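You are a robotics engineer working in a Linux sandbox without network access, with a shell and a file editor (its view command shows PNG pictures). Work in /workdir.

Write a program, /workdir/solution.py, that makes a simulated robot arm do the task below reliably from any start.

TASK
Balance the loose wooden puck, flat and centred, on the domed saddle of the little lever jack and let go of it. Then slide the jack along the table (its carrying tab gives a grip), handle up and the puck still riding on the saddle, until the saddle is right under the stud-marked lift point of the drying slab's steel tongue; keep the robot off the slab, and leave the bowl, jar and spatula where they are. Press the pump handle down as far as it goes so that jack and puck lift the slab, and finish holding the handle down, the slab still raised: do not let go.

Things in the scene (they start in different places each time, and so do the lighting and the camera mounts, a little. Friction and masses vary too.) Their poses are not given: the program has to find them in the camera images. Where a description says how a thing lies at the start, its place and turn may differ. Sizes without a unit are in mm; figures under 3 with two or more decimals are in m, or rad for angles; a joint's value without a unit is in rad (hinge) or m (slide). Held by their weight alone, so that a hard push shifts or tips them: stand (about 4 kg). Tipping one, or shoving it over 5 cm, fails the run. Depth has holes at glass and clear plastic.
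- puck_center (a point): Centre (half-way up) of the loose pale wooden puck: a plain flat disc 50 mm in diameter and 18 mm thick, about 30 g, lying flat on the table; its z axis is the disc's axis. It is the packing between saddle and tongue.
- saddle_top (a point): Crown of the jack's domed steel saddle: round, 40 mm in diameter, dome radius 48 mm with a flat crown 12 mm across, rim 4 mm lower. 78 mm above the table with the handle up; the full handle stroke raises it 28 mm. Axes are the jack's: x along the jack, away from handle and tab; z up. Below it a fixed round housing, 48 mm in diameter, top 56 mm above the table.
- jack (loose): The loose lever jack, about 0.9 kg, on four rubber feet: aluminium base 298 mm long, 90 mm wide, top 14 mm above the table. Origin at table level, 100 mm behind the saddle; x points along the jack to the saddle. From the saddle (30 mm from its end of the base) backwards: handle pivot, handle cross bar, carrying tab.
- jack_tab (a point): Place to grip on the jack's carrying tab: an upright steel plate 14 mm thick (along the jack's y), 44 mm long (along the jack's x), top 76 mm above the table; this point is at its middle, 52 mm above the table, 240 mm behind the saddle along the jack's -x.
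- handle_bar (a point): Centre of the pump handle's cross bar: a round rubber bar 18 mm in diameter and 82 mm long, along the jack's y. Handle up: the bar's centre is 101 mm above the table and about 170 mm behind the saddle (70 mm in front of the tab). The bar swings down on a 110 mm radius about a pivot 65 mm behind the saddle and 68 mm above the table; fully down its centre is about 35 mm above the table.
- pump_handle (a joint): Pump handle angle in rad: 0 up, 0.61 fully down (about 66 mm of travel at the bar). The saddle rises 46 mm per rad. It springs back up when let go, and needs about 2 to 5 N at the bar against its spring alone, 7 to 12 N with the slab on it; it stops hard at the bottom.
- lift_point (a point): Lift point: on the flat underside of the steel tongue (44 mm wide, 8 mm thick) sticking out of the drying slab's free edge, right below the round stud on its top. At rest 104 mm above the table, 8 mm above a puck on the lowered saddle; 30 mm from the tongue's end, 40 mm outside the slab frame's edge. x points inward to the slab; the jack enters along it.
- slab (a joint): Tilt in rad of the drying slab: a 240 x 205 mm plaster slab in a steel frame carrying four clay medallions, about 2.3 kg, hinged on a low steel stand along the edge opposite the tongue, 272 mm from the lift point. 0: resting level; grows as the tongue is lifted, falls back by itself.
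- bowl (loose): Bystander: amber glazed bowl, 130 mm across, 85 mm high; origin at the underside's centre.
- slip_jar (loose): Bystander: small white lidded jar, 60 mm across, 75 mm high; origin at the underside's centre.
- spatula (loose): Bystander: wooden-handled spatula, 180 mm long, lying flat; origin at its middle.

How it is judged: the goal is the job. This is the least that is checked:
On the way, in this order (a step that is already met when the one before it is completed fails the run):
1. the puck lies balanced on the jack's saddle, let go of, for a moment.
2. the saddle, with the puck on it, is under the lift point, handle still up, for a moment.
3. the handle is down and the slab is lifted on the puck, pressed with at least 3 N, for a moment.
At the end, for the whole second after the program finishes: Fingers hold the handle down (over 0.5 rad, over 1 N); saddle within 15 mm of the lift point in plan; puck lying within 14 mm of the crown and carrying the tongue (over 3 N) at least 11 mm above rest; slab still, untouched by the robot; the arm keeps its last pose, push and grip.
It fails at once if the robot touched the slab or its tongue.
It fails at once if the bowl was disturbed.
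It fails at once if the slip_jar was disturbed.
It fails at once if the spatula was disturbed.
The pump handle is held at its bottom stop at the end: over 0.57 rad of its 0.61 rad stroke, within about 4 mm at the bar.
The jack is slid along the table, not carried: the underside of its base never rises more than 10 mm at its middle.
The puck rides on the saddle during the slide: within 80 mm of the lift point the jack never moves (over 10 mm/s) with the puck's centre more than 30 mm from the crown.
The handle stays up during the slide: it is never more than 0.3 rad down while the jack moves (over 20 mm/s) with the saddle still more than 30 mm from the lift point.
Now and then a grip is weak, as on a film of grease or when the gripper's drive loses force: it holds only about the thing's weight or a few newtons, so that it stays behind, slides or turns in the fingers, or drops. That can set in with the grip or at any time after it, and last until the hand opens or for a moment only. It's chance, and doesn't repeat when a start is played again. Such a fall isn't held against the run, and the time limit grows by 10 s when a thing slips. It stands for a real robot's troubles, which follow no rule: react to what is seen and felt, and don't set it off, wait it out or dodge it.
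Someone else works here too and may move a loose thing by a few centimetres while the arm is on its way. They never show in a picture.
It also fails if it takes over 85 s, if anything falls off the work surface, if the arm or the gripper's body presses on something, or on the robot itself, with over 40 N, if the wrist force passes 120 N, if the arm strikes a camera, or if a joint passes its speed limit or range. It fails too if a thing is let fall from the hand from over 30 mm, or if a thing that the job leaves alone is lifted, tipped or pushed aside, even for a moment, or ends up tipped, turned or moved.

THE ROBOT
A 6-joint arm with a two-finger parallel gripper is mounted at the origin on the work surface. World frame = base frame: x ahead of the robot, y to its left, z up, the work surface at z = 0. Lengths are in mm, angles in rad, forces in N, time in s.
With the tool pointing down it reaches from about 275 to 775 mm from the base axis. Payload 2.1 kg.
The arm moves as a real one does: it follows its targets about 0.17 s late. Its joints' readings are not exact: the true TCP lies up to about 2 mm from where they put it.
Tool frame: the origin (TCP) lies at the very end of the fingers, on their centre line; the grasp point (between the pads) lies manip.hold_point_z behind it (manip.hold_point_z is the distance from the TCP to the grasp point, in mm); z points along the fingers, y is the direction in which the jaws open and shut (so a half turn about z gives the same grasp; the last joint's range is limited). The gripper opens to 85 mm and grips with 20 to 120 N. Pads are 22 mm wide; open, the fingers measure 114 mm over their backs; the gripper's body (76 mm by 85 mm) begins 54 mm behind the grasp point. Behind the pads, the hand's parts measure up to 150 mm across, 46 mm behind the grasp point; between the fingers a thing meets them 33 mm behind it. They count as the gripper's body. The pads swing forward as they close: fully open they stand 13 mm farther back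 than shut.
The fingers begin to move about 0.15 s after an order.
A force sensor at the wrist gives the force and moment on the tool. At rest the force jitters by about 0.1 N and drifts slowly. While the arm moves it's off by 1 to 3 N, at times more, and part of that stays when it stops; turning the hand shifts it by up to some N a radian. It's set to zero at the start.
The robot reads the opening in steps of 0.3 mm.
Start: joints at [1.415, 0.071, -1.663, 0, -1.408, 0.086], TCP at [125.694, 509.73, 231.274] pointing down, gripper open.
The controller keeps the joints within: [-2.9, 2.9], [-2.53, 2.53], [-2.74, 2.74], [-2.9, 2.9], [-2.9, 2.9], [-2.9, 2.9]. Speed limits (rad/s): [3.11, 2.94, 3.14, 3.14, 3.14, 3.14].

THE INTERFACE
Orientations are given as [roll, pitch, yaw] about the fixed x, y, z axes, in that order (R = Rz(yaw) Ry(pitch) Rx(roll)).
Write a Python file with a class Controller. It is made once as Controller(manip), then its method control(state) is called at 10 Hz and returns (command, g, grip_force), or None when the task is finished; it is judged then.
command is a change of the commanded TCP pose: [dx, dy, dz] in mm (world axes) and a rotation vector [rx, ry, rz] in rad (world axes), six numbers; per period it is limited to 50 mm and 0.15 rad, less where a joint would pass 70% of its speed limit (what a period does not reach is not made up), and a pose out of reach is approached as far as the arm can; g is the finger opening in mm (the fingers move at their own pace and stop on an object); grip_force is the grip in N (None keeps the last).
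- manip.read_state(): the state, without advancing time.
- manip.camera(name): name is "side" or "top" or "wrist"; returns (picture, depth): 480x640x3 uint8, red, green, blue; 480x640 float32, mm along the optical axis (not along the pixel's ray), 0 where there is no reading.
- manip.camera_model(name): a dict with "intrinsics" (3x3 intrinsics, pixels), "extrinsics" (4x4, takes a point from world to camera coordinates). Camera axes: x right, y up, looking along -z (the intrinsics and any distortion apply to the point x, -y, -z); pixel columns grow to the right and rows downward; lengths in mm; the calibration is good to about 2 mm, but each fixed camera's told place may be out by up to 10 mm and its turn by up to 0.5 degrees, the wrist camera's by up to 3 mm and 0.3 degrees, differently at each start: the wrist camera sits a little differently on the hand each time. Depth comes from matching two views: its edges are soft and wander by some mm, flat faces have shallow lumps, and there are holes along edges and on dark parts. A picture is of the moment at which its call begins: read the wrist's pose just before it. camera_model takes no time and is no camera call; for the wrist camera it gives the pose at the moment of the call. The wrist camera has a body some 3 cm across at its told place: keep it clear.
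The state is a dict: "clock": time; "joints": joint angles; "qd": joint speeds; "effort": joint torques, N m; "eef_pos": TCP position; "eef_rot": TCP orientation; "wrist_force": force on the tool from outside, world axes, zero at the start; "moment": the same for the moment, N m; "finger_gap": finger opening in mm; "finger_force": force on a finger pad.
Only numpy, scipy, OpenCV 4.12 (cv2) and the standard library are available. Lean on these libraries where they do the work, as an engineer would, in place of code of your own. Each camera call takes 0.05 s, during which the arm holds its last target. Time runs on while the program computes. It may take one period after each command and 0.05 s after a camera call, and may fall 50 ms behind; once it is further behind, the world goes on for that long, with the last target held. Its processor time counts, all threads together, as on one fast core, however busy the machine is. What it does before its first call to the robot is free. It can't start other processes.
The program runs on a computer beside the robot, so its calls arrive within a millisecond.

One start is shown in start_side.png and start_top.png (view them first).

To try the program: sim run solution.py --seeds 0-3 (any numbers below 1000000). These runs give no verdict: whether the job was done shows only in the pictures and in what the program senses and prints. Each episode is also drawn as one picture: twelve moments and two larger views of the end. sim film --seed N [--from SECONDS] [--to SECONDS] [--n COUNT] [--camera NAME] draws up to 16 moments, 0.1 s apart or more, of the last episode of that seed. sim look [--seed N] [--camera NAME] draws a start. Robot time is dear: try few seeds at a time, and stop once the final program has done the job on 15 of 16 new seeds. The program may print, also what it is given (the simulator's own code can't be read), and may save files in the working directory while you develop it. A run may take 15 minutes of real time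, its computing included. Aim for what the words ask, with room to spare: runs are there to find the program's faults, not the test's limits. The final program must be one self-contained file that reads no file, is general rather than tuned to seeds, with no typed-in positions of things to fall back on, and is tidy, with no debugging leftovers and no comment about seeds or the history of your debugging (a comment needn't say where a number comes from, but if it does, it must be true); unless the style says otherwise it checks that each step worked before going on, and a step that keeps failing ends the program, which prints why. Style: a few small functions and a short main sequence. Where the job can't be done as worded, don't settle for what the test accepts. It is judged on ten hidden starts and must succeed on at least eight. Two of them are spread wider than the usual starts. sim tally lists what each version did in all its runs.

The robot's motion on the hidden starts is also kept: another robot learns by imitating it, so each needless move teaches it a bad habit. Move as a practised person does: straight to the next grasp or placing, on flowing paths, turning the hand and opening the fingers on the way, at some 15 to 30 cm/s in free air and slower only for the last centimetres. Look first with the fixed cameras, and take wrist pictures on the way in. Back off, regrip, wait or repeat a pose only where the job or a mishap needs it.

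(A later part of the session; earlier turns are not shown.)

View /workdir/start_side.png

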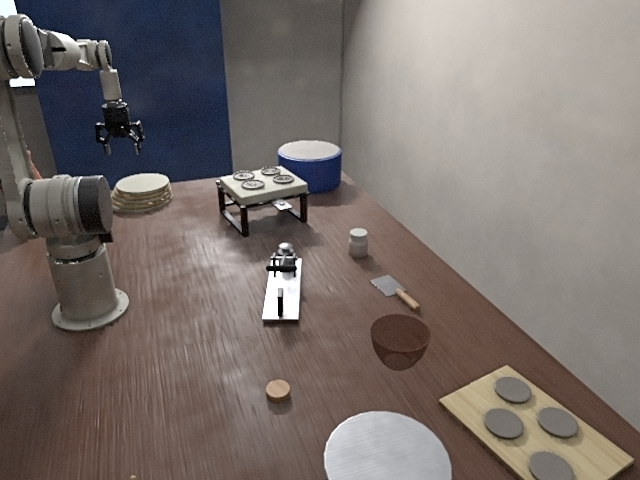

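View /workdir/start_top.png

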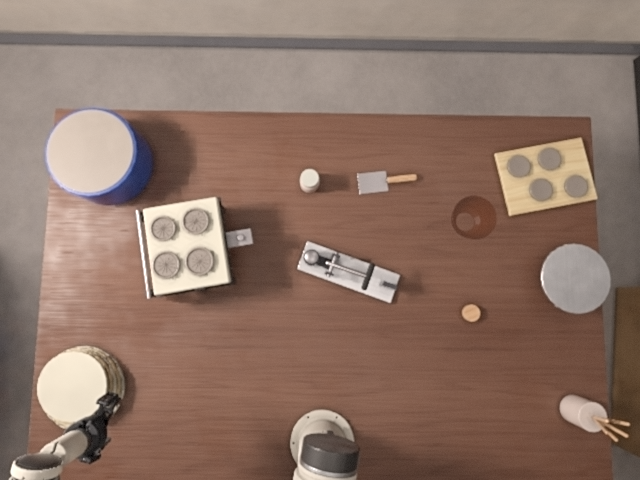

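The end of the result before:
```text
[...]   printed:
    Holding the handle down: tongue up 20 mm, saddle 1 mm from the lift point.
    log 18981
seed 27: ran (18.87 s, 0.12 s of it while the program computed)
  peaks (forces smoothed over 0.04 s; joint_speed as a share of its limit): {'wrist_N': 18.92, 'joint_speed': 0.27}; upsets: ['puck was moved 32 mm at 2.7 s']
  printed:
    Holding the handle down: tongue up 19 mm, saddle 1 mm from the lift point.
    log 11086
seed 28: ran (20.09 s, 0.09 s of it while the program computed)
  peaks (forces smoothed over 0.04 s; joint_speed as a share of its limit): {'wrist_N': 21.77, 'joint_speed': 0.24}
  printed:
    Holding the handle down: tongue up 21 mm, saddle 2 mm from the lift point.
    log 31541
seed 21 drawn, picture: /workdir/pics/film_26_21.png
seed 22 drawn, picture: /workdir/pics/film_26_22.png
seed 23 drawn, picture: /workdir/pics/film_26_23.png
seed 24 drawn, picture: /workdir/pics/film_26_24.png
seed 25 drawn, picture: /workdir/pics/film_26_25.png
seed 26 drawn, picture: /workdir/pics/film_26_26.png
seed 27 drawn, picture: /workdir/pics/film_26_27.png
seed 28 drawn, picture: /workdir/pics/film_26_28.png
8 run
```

```bash
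cd /workdir; tail -n 16 data/log20796.txt | cut -c1-180; echo; sed -n '60,92p' data/log35675.txt | cut -c1-200; echo; sed -n '44,90p' data/log2605.txt | cut -c1-200
```

View /workdir/pics/film_26_21.png

View /workdir/pics/film_26_23.png

```text
 2.49 pick_puck   5ms p[343.9  65.6 231.9] y0.49 F[ 1.8  0.4 -0.2] Mz0.00 g68.0/0 
 2.59 pick_puck   5ms p[354.4  44.1 232. ] y0.45 F[-0.2 -0.4  1.5] Mz0.00 g68.0/0 
 2.69 pick_puck   5ms p[364.9  22.5 232. ] y0.40 F[ 0.8 -1.3 -0.8] Mz-0.01 g68.0/0 
 2.79 pick_puck   4ms p[375.5   1.  232.1] y0.36 F[-1.5  1.2 -1. ] Mz-0.00 g68.0/0 
 2.89 pick_puck   4ms p[386.  -20.6 232.1] y0.32 F[ 1.2 -0.  -2.7] Mz0.00 g68.0/0 
 2.99 pick_puck   4ms p[396.6 -42.2 232. ] y0.28 F[-0.4  0.6  0. ] Mz-0.01 g68.0/0 
 3.09 pick_puck   7ms p[407.4 -63.7 229.4] y0.24 F[-0.9  0.7  0.3] Mz-0.01 g68.0/0 
 3.19 pick_puck   6ms p[417.8 -85.3 224.5] y0.20 F[ 1.2 -0.2  0.9] Mz-0.01 g68.0/0 
 3.29 pick_puck  66ms p[ 428.3 -106.9  218.6] y0.16 F[0.5 0.6 1.1] Mz-0.01 g68.0/0 w:puck-
 3.44 pick_puck 114ms p[ 441.8 -135.8  209.7] y0.10 F[-0.8  1.3 -1.6] Mz-0.00 g68.0/0 w:puck-
 3.59 pick_puck  46ms p[ 457.4 -166.1  202.3] y0.05 F[-0.3 -0.1 -0.7] Mz-0.01 g68.0/0 w:puck[ 549.  -366.5   17.8]
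 3.74 pick_puck  47ms p[ 473.  -198.3  192.6] y-0.01 F[-0.3  0.4  0.5] Mz-0.00 g68.0/0 w:puck[ 549.4 -366.3   17.9]
 3.89 pick_puck  84ms p[ 488.  -231.2  182.8] y-0.07 F[-1.8  0.  -0.1] Mz-0.01 g68.0/0 w:puck[ 549.8 -366.6   17.9]
 4.04 pick_puck 121ms p[ 502.9 -264.2  173. ] y-0.13 F[-2.  -0.5  1. ] Mz0.00 g68.0/0 w:puck[ 550.2 -366.6   17.8]
 4.19 pick_puck  51ms p[ 517.5 -296.5  162.9] y-0.19 F[ 0.3 -1.2 -0.7] Mz-0.01 g68.0/0 w:puck[ 550.7 -366.6   17.9]
 4.34 -          81ms p[ 529.8 -323.7  152.3] y-0.24 F[-0.5  1.5  1.1] Mz-0.01 g68.0/0 w:puck[ 551.2 -367.    17.9]

 7.40 seat_puck 171ms p[ 521.9 -207.3  132.1] y1.44 F[ 0.8 -0.6 -0.2] Mz0.01 g48.2/41 w:puck[ 522.  -207.3  147. ] w:jack[616.8  34.1] 1.537
 7.55 seat_puck  72ms p[ 536.  -169.7  132.1] y1.46 F[-2.7  0.4  0.6] Mz0.01 g48.2/41 w:puck[ 536.1 -169.6  147. ] w:jack[616.5  34.1] 1.536
 7.70 seat_puck 125ms p[ 551.2 -132.3  132.3] y1.47 F[0.4 0.3 1.2] Mz0.02 g48.2/41 w:puck[ 551.2 -132.5  147.2] w:jack[616.4  34.3] 1.535
 7.85 seat_puck  67ms p[566.  -95.1 132.2] y1.49 F[-0.3 -0.5  0.2] Mz0.02 g48.2/41 w:puck[566.1 -95.1 147.1] w:jack[616.3  34.7] 1.534
 8.00 seat_puck  88ms p[579.5 -60.7 132.1] y1.50 F[-0.1  0.1  0.8] Mz0.01 g48.2/41 w:puck[579.4 -60.5 146.9] w:jack[616.   34.7] 1.535
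 8.15 seat_puck  71ms p[591.  -31.2 132. ] y1.51 F[0.  0.3 0.9] Mz0.01 g48.2/41 w:puck[590.9 -30.7 146.7] w:jack[615.8  34.8] 1.533
 8.30 seat_puck 110ms p[600.3  -7.  131.4] y1.52 F[ 0.9 -0.7  0.4] Mz0.01 g48.2/41 w:puck[600.4  -6.6 146.2] w:jack[615.8  34.5] 1.535
 8.45 seat_puck  73ms p[607.4  11.7 130.5] y1.53 F[-0.3  0.6 -0.9] Mz0.01 g48.2/41 w:puck[607.4  12.  145.4] w:jack[615.7  34.3] 1.537
 8.60 seat_puck  98ms p[612.4  24.8 129.4] y1.53 F[-0.7  0.6  0.9] Mz0.01 g48.2/41 w:puck[612.5  25.  144.3] w:jack[615.5  33.9] 1.538
 8.75 seat_puck 112ms p[615.5  31.9 117.6] y1.54 F[-1.   0.9  0. ] Mz0.01 g48.2/41 w:puck[615.6  32.1 132.5] w:jack-
 8.90 seat_puck  93ms p[615.1  33.2 100.5] y1.54 F[-0.5 -1.3  0.3] Mz0.00 g48.2/41 w:puck[615.3  33.3 115.3] w:jack-
 9.05 seat_puck  95ms p[615.1  33.3  88.4] y1.54 F[-0.3 -0.2 -0.6] Mz0.01 g48.2/41 w:puck[615.3  33.3 103.2] w:jack-
 9.20 seat_puck  75ms p[615.3  33.5  83.1] y1.54 F[0.2 0.6 0.1] Mz-0.01 g48.2/41 w:puck[615.4  33.7  98. ] w:jack-
 9.35 seat_puck 115ms p[615.5  33.8  82.2] y1.54 F[ 0.5 -0.4 -0.3] Mz0.00 g48.2/41 w:puck[615.6  33.9  97.1] w:jack-
 9.50 seat_puck   0ms p[615.6  33.8  82. ] y1.54 F[0.8 0.1 0.1] Mz0.00 g48.2/41 
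 9.60 seat_puck   0ms p[615.6  33.8  81.4] y1.54 F[0.2 0.1 0.1] Mz0.00 g48.2/41 
 9.70 seat_puck   0ms p[615.5  33.8  80.8] y1.54 F[-0.5 -0.1  7.7] Mz-0.01 g48.2/42 
 9.80 seat_puck   0ms p[615.6  33.8  80.8] y1.54 F[-2. -0.  8.] Mz0.01 g48.2/42 
 9.90 seat_puck   0ms p[615.6  33.8  80.6] y1.54 F[0.1 0.2 0.8] Mz-0.01 g54.3/0 
10.00 grip_tab  111ms p[615.5  33.8  80.5] y1.54 F[-0.  -0.4  0.4] Mz-0.01 g62.0/0 w:jack-
10.15 grip_tab   96ms p[614.9  33.7  80.7] y1.54 F[ 1.   0.4 -0.8] Mz-0.00 g62.0/0 w:jack-
10.30 grip_tab   80ms p[615.   33.7  92.6] y1.54 F[ 0.5 -0.9  0.2] Mz0.01 g62.0/0 w:jack[615.6  34.2] 1.532 w:puck[615.5  33.9  95.8]
10.45 grip_tab   99ms p[616.1  33.4 111.2] y1.54 F[0.1 1.6 0.2] Mz0.02 g62.0/0 w:jack[615.7  34.3] 1.535 w:puck[615.5  34.   95.8]
10.60 grip_tab   87ms p[615.7  20.8 122.6] y1.54 F[-0.7  0.4  0.4] Mz-0.00 g62.0/0 w:jack[615.6  34.4] 1.537 w:puck[615.8  33.7  95.8]
10.75 grip_tab   93ms p[615.1  -8.  125.3] y1.54 F[-0.8  0.6  0.4] Mz-0.01 g48.9/0 w:jack[615.5  34.7] 1.538 w:puck[615.8  33.5  95.8]
10.90 grip_tab   88ms p[613.1 -46.3 125.4] y1.54 F[-2.9  0.3  0.5] Mz0.00 g39.9/0 w:jack[615.6  34.7] 1.537 w:puck[615.8  33.3  95.8]
11.05 recover    72ms p[611.8 -86.6 125.8] y1.54 F[-1.1  0.9 -1.5] Mz0.00 g39.9/0 w:jack[615.8  34.4] 1.536 w:puck[776.4 -63.7 235. ]
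11.20 recover     0ms p[ 610.3 -125.6  125.7] y1.53 F[ 0.7  1.4 -0.4] Mz0.00 g39.9/0 
11.30 recover     0ms p[ 609.3 -145.9  125.9] y1.53 F[-0.3 -0.8  0. ] Mz-0.02 g45.9/0 
11.40 recover     0ms p[ 608.8 -160.3  126. ] y1.53 F[ 0.1 -1.1  0.9] Mz-0.00 g60.6/0 
11.50 recover   171ms p[ 608.6 -165.9  125.7] y1.53 F[ 0.  -0.5 -0.4] Mz0.00 g68.0/0 w:puck-
11.65 pick_puck 144ms p[ 609.2 -163.9  125.7] y1.54 F[ 0.3 -0.3  0.4] Mz0.01 g68.0/0 t:puck[613.1  29.4  96.9] w:puck-
11.85 pick_puck  43ms p[ 609.3 -162.   126. ] y1.54 F[ 0.2 -1.8  0.5] Mz0.02 g68.0/0 w:puck-

 5.29 seat_puck  95ms p[ 586.2 -254.9    3.2] y1.33 F[-1.4  0.8  4.2] Mz0.01 g48.2/41 w:puck[ 586.1 -254.9   17.9]
 5.44 seat_puck  68ms p[ 585.7 -254.7    3.4] y1.33 F[ 0.1 -0.6 -1.3] Mz-0.00 g48.2/41 w:puck[ 585.6 -254.6   18. ]
 5.59 seat_puck  83ms p[ 584.8 -254.4   15.1] y1.33 F[-0.   0.3 -2.2] Mz-0.02 g48.2/41 w:puck[ 584.8 -254.3   29.8]
 5.74 seat_puck  53ms p[ 586.3 -254.9   44.3] y1.33 F[-0.5  1.9  0.8] Mz-0.02 g48.2/41 w:puck[ 586.2 -254.9   59. ]
 5.89 seat_puck  53ms p[ 587.  -255.2   76.6] y1.33 F[-0.6 -0.6  1.3] Mz-0.01 g48.2/41 w:puck[ 586.9 -255.1   91.2]
 6.04 seat_puck  66ms p[ 587.1 -254.6  102.3] y1.33 F[-0.9 -0.8  0.5] Mz0.01 g48.2/41 w:puck[ 586.9 -254.5  116.9]
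 6.19 seat_puck  94ms p[ 588.2 -241.8  118.2] y1.32 F[ 0.3 -1.7  1. ] Mz-0.00 g49.2/12 w:puck[ 587.9 -241.7  133.1] w:jack-
 6.34 seat_puck 119ms p[ 591.  -213.4  127.4] y1.32 F[ 1.  -1.9 -1. ] Mz0.01 g49.2/12 w:puck[ 590.8 -213.5  142.2] w:jack[617.   68.6] 1.295
 6.49 seat_puck  91ms p[ 594.5 -175.3  130.2] y1.32 F[-1.3 -0.1  0.1] Mz-0.01 g49.2/12 w:puck[ 594.2 -175.2  144.9] w:jack[617.6  68. ] 1.287
 6.64 seat_puck 140ms p[ 598.2 -135.1  130.6] y1.32 F[-1.9  0.3  1.5] Mz-0.00 g49.2/12 w:puck[ 598.  -134.8  145.3] w:jack[617.   68.2] 1.290
 6.79 seat_puck 104ms p[602.1 -94.9 130.6] y1.31 F[ 0.7 -0.9  0.9] Mz0.01 g49.2/12 w:puck[602.  -94.6 145.4] w:jack[616.3  69. ] 1.293
 6.94 seat_puck  89ms p[605.8 -55.4 130.6] y1.31 F[ 0.2 -0.4 -0.7] Mz0.01 g49.2/12 w:puck[605.6 -55.  145.4] w:jack[615.9  69.4] 1.297
 7.09 seat_puck  87ms p[608.3 -20.1 130.7] y1.30 F[0.2 0.  0.3] Mz-0.00 g49.2/12 w:puck[608.3 -19.6 145.5] w:jack[615.8  69. ] 1.291
 7.24 seat_puck  79ms p[611.    9.6 130.8] y1.30 F[0.6 0.1 0.9] Mz0.01 g49.2/12 w:puck[611.   10.1 145.6] w:jack[615.5  68.9] 1.292
 7.39 seat_puck 117ms p[612.8  33.2 130.5] y1.30 F[ 1.   0.4 -0.6] Mz0.01 g49.2/12 w:puck[612.8  33.6 145.5] w:jack[615.2  68.5] 1.292
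 7.54 seat_puck  78ms p[614.2  50.5 129.7] y1.30 F[ 0.3  0.9 -1. ] Mz0.00 g49.2/12 w:puck[614.2  50.8 144.7] w:jack[615.   68.4] 1.292
 7.69 seat_puck  90ms p[615.5  62.1 121.6] y1.29 F[0.9 0.2 0.4] Mz-0.02 g49.2/12 w:puck[615.5  62.5 136.6] w:jack[615.1  68.3] 1.290
 7.84 seat_puck  80ms p[614.8  66.7 105.2] y1.29 F[-0.4 -0.3 -1.3] Mz-0.01 g49.2/12 w:puck[614.9  66.9 120.1] w:jack[615.2  68.3] 1.289
 7.99 seat_puck  80ms p[614.7  67.3  91.1] y1.29 F[ 0.2  0.6 -0.3] Mz-0.00 g49.2/12 w:puck[614.8  67.6 106.1] w:jack-
 8.14 seat_puck  81ms p[614.9  67.6  83.5] y1.29 F[ 0.4  0.3 -0.5] Mz-0.01 g49.2/12 w:puck[614.9  67.9  98.4] w:jack-
 8.29 seat_puck  83ms p[615.2  67.9  82.1] y1.29 F[-0.2  0.2  0.1] Mz-0.00 g49.2/12 w:puck[615.2  68.2  97. ] w:jack-
 8.44 seat_puck   0ms p[615.4  68.   82. ] y1.29 F[-0.2 -0.1 -0.1] Mz-0.00 g49.2/12 
 8.54 seat_puck   0ms p[615.4  68.1  81.5] y1.29 F[0.1 0.4 0.1] Mz-0.02 g49.2/12 
 8.64 seat_puck   0ms p[615.3  68.1  80.7] y1.29 F[0.1 0.7 1.2] Mz-0.00 g49.2/12 
 8.74 seat_puck   0ms p[615.3  68.1  80.1] y1.29 F[-0.4  0.1  1.1] Mz-0.02 g49.2/12 
 8.84 seat_puck   0ms p[615.3  68.1  79.4] y1.29 F[-0.2  0.5  1. ] Mz-0.01 g49.2/12 
 8.94 seat_puck   0ms p[615.3  68.1  78.7] y1.29 F[0.5 0.3 1. ] Mz-0.01 g49.6/12 
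 9.04 seat_puck   0ms p[615.3  68.1  78.1] y1.29 F[0.5 0.3 1.2] Mz-0.01 g49.6/12 
 9.14 recover     0ms p[615.2  68.1  77.5] y1.29 F[0.2 0.5 1.1] Mz-0.01 g49.6/12 
 9.24 recover     0ms p[615.2  68.1  77.1] y1.29 F[0.2 0.3 0.6] Mz-0.00 g49.6/12 
 9.34 recover     0ms p[613.7  67.8  78.9] y1.29 F[ 0.  -0.1 -1.5] Mz-0.01 g49.6/12 
 9.44 recover     0ms p[613.9  67.8  88.6] y1.29 F[ 0.9 -0.2 -1.2] Mz0.00 g49.6/12 
 9.54 recover     0ms p[615.   68.  102.9] y1.29 F[-0.5  0.4  0.3] Mz-0.02 g49.6/12 
 9.64 recover     1ms p[614.3  64.6 115.3] y1.29 F[ 0.2  0.4 -1.8] Mz-0.01 g49.6/12 
 9.74 recover     0ms p[612.   54.5 124.3] y1.29 F[-0.7  2.2  0.1] Mz-0.02 g49.6/12 
 9.84 recover     0ms p[607.1  37.9 128.5] y1.29 F[0.8 0.6 0.2] Mz-0.02 g49.6/12 
 9.94 recover     0ms p[601.6  20.1 129.9] y1.29 F[-1.3  0.4 -0.2] Mz-0.02 g49.6/12 
10.04 recover     0ms p[597.2   5.4 130.1] y1.29 F[-0.6 -1.  -0.2] Mz-0.02 g49.6/12 
10.14 recover     0ms p[593.9  -5.6 130. ] y1.29 F[-0.3  0.6 -1.4] Mz-0.01 g49.6/12 
10.24 recover     0ms p[591.7 -13.  130. ] y1.29 F[1.  0.1 0.5] Mz-0.01 g49.6/12 
10.34 recover     0ms p[590.6 -16.5 130. ] y1.29 F[ 0.1 -0.1 -1.1] Mz0.01 g49.6/12 
10.44 seat_puck  87ms p[590.3 -17.4 129.9] y1.29 F[-0.3  0.7 -0.5] Mz-0.02 g49.6/12 w:puck[590.2 -16.9 148.4] w:jack[615.7  68.9] 1.290
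10.59 seat_puck  91ms p[590.3 -17.1 129.8] y1.29 F[-0.2 -0.2 -0.2] Mz-0.02 g49.6/12 w:puck[590.3 -16.8 148.4] w:jack[615.8  68.8] 1.290
10.74 seat_puck  66ms p[594.2  -5.5 130.5] y1.29 F[-1.6 -0.6 -0.4] Mz-0.01 g49.6/12 w:puck[594.2  -5.1 149.1] w:jack[615.7  68.9] 1.290
10.89 seat_puck  84ms p[601.1  18.  130.1] y1.29 F[ 0.3  0.1 -1.3] Mz-0.00 g49.6/12 w:puck[601.2  18.2 148.8] w:jack[615.6  68.7] 1.291
11.04 seat_puck  79ms p[607.   39.4 129.6] y1.29 F[-0.7  0.7 -0.4] Mz0.00 g49.6/12 w:puck[607.1  39.8 148.3] w:jack[615.3  68.5] 1.290
11.19 seat_puck  93ms p[611.6  54.7 129.1] y1.29 F[-0.2 -0.1  1.2] Mz0.00 g49.6/12 w:puck[611.8  55.  147.8] w:jack[615.1  68.3] 1.290
```

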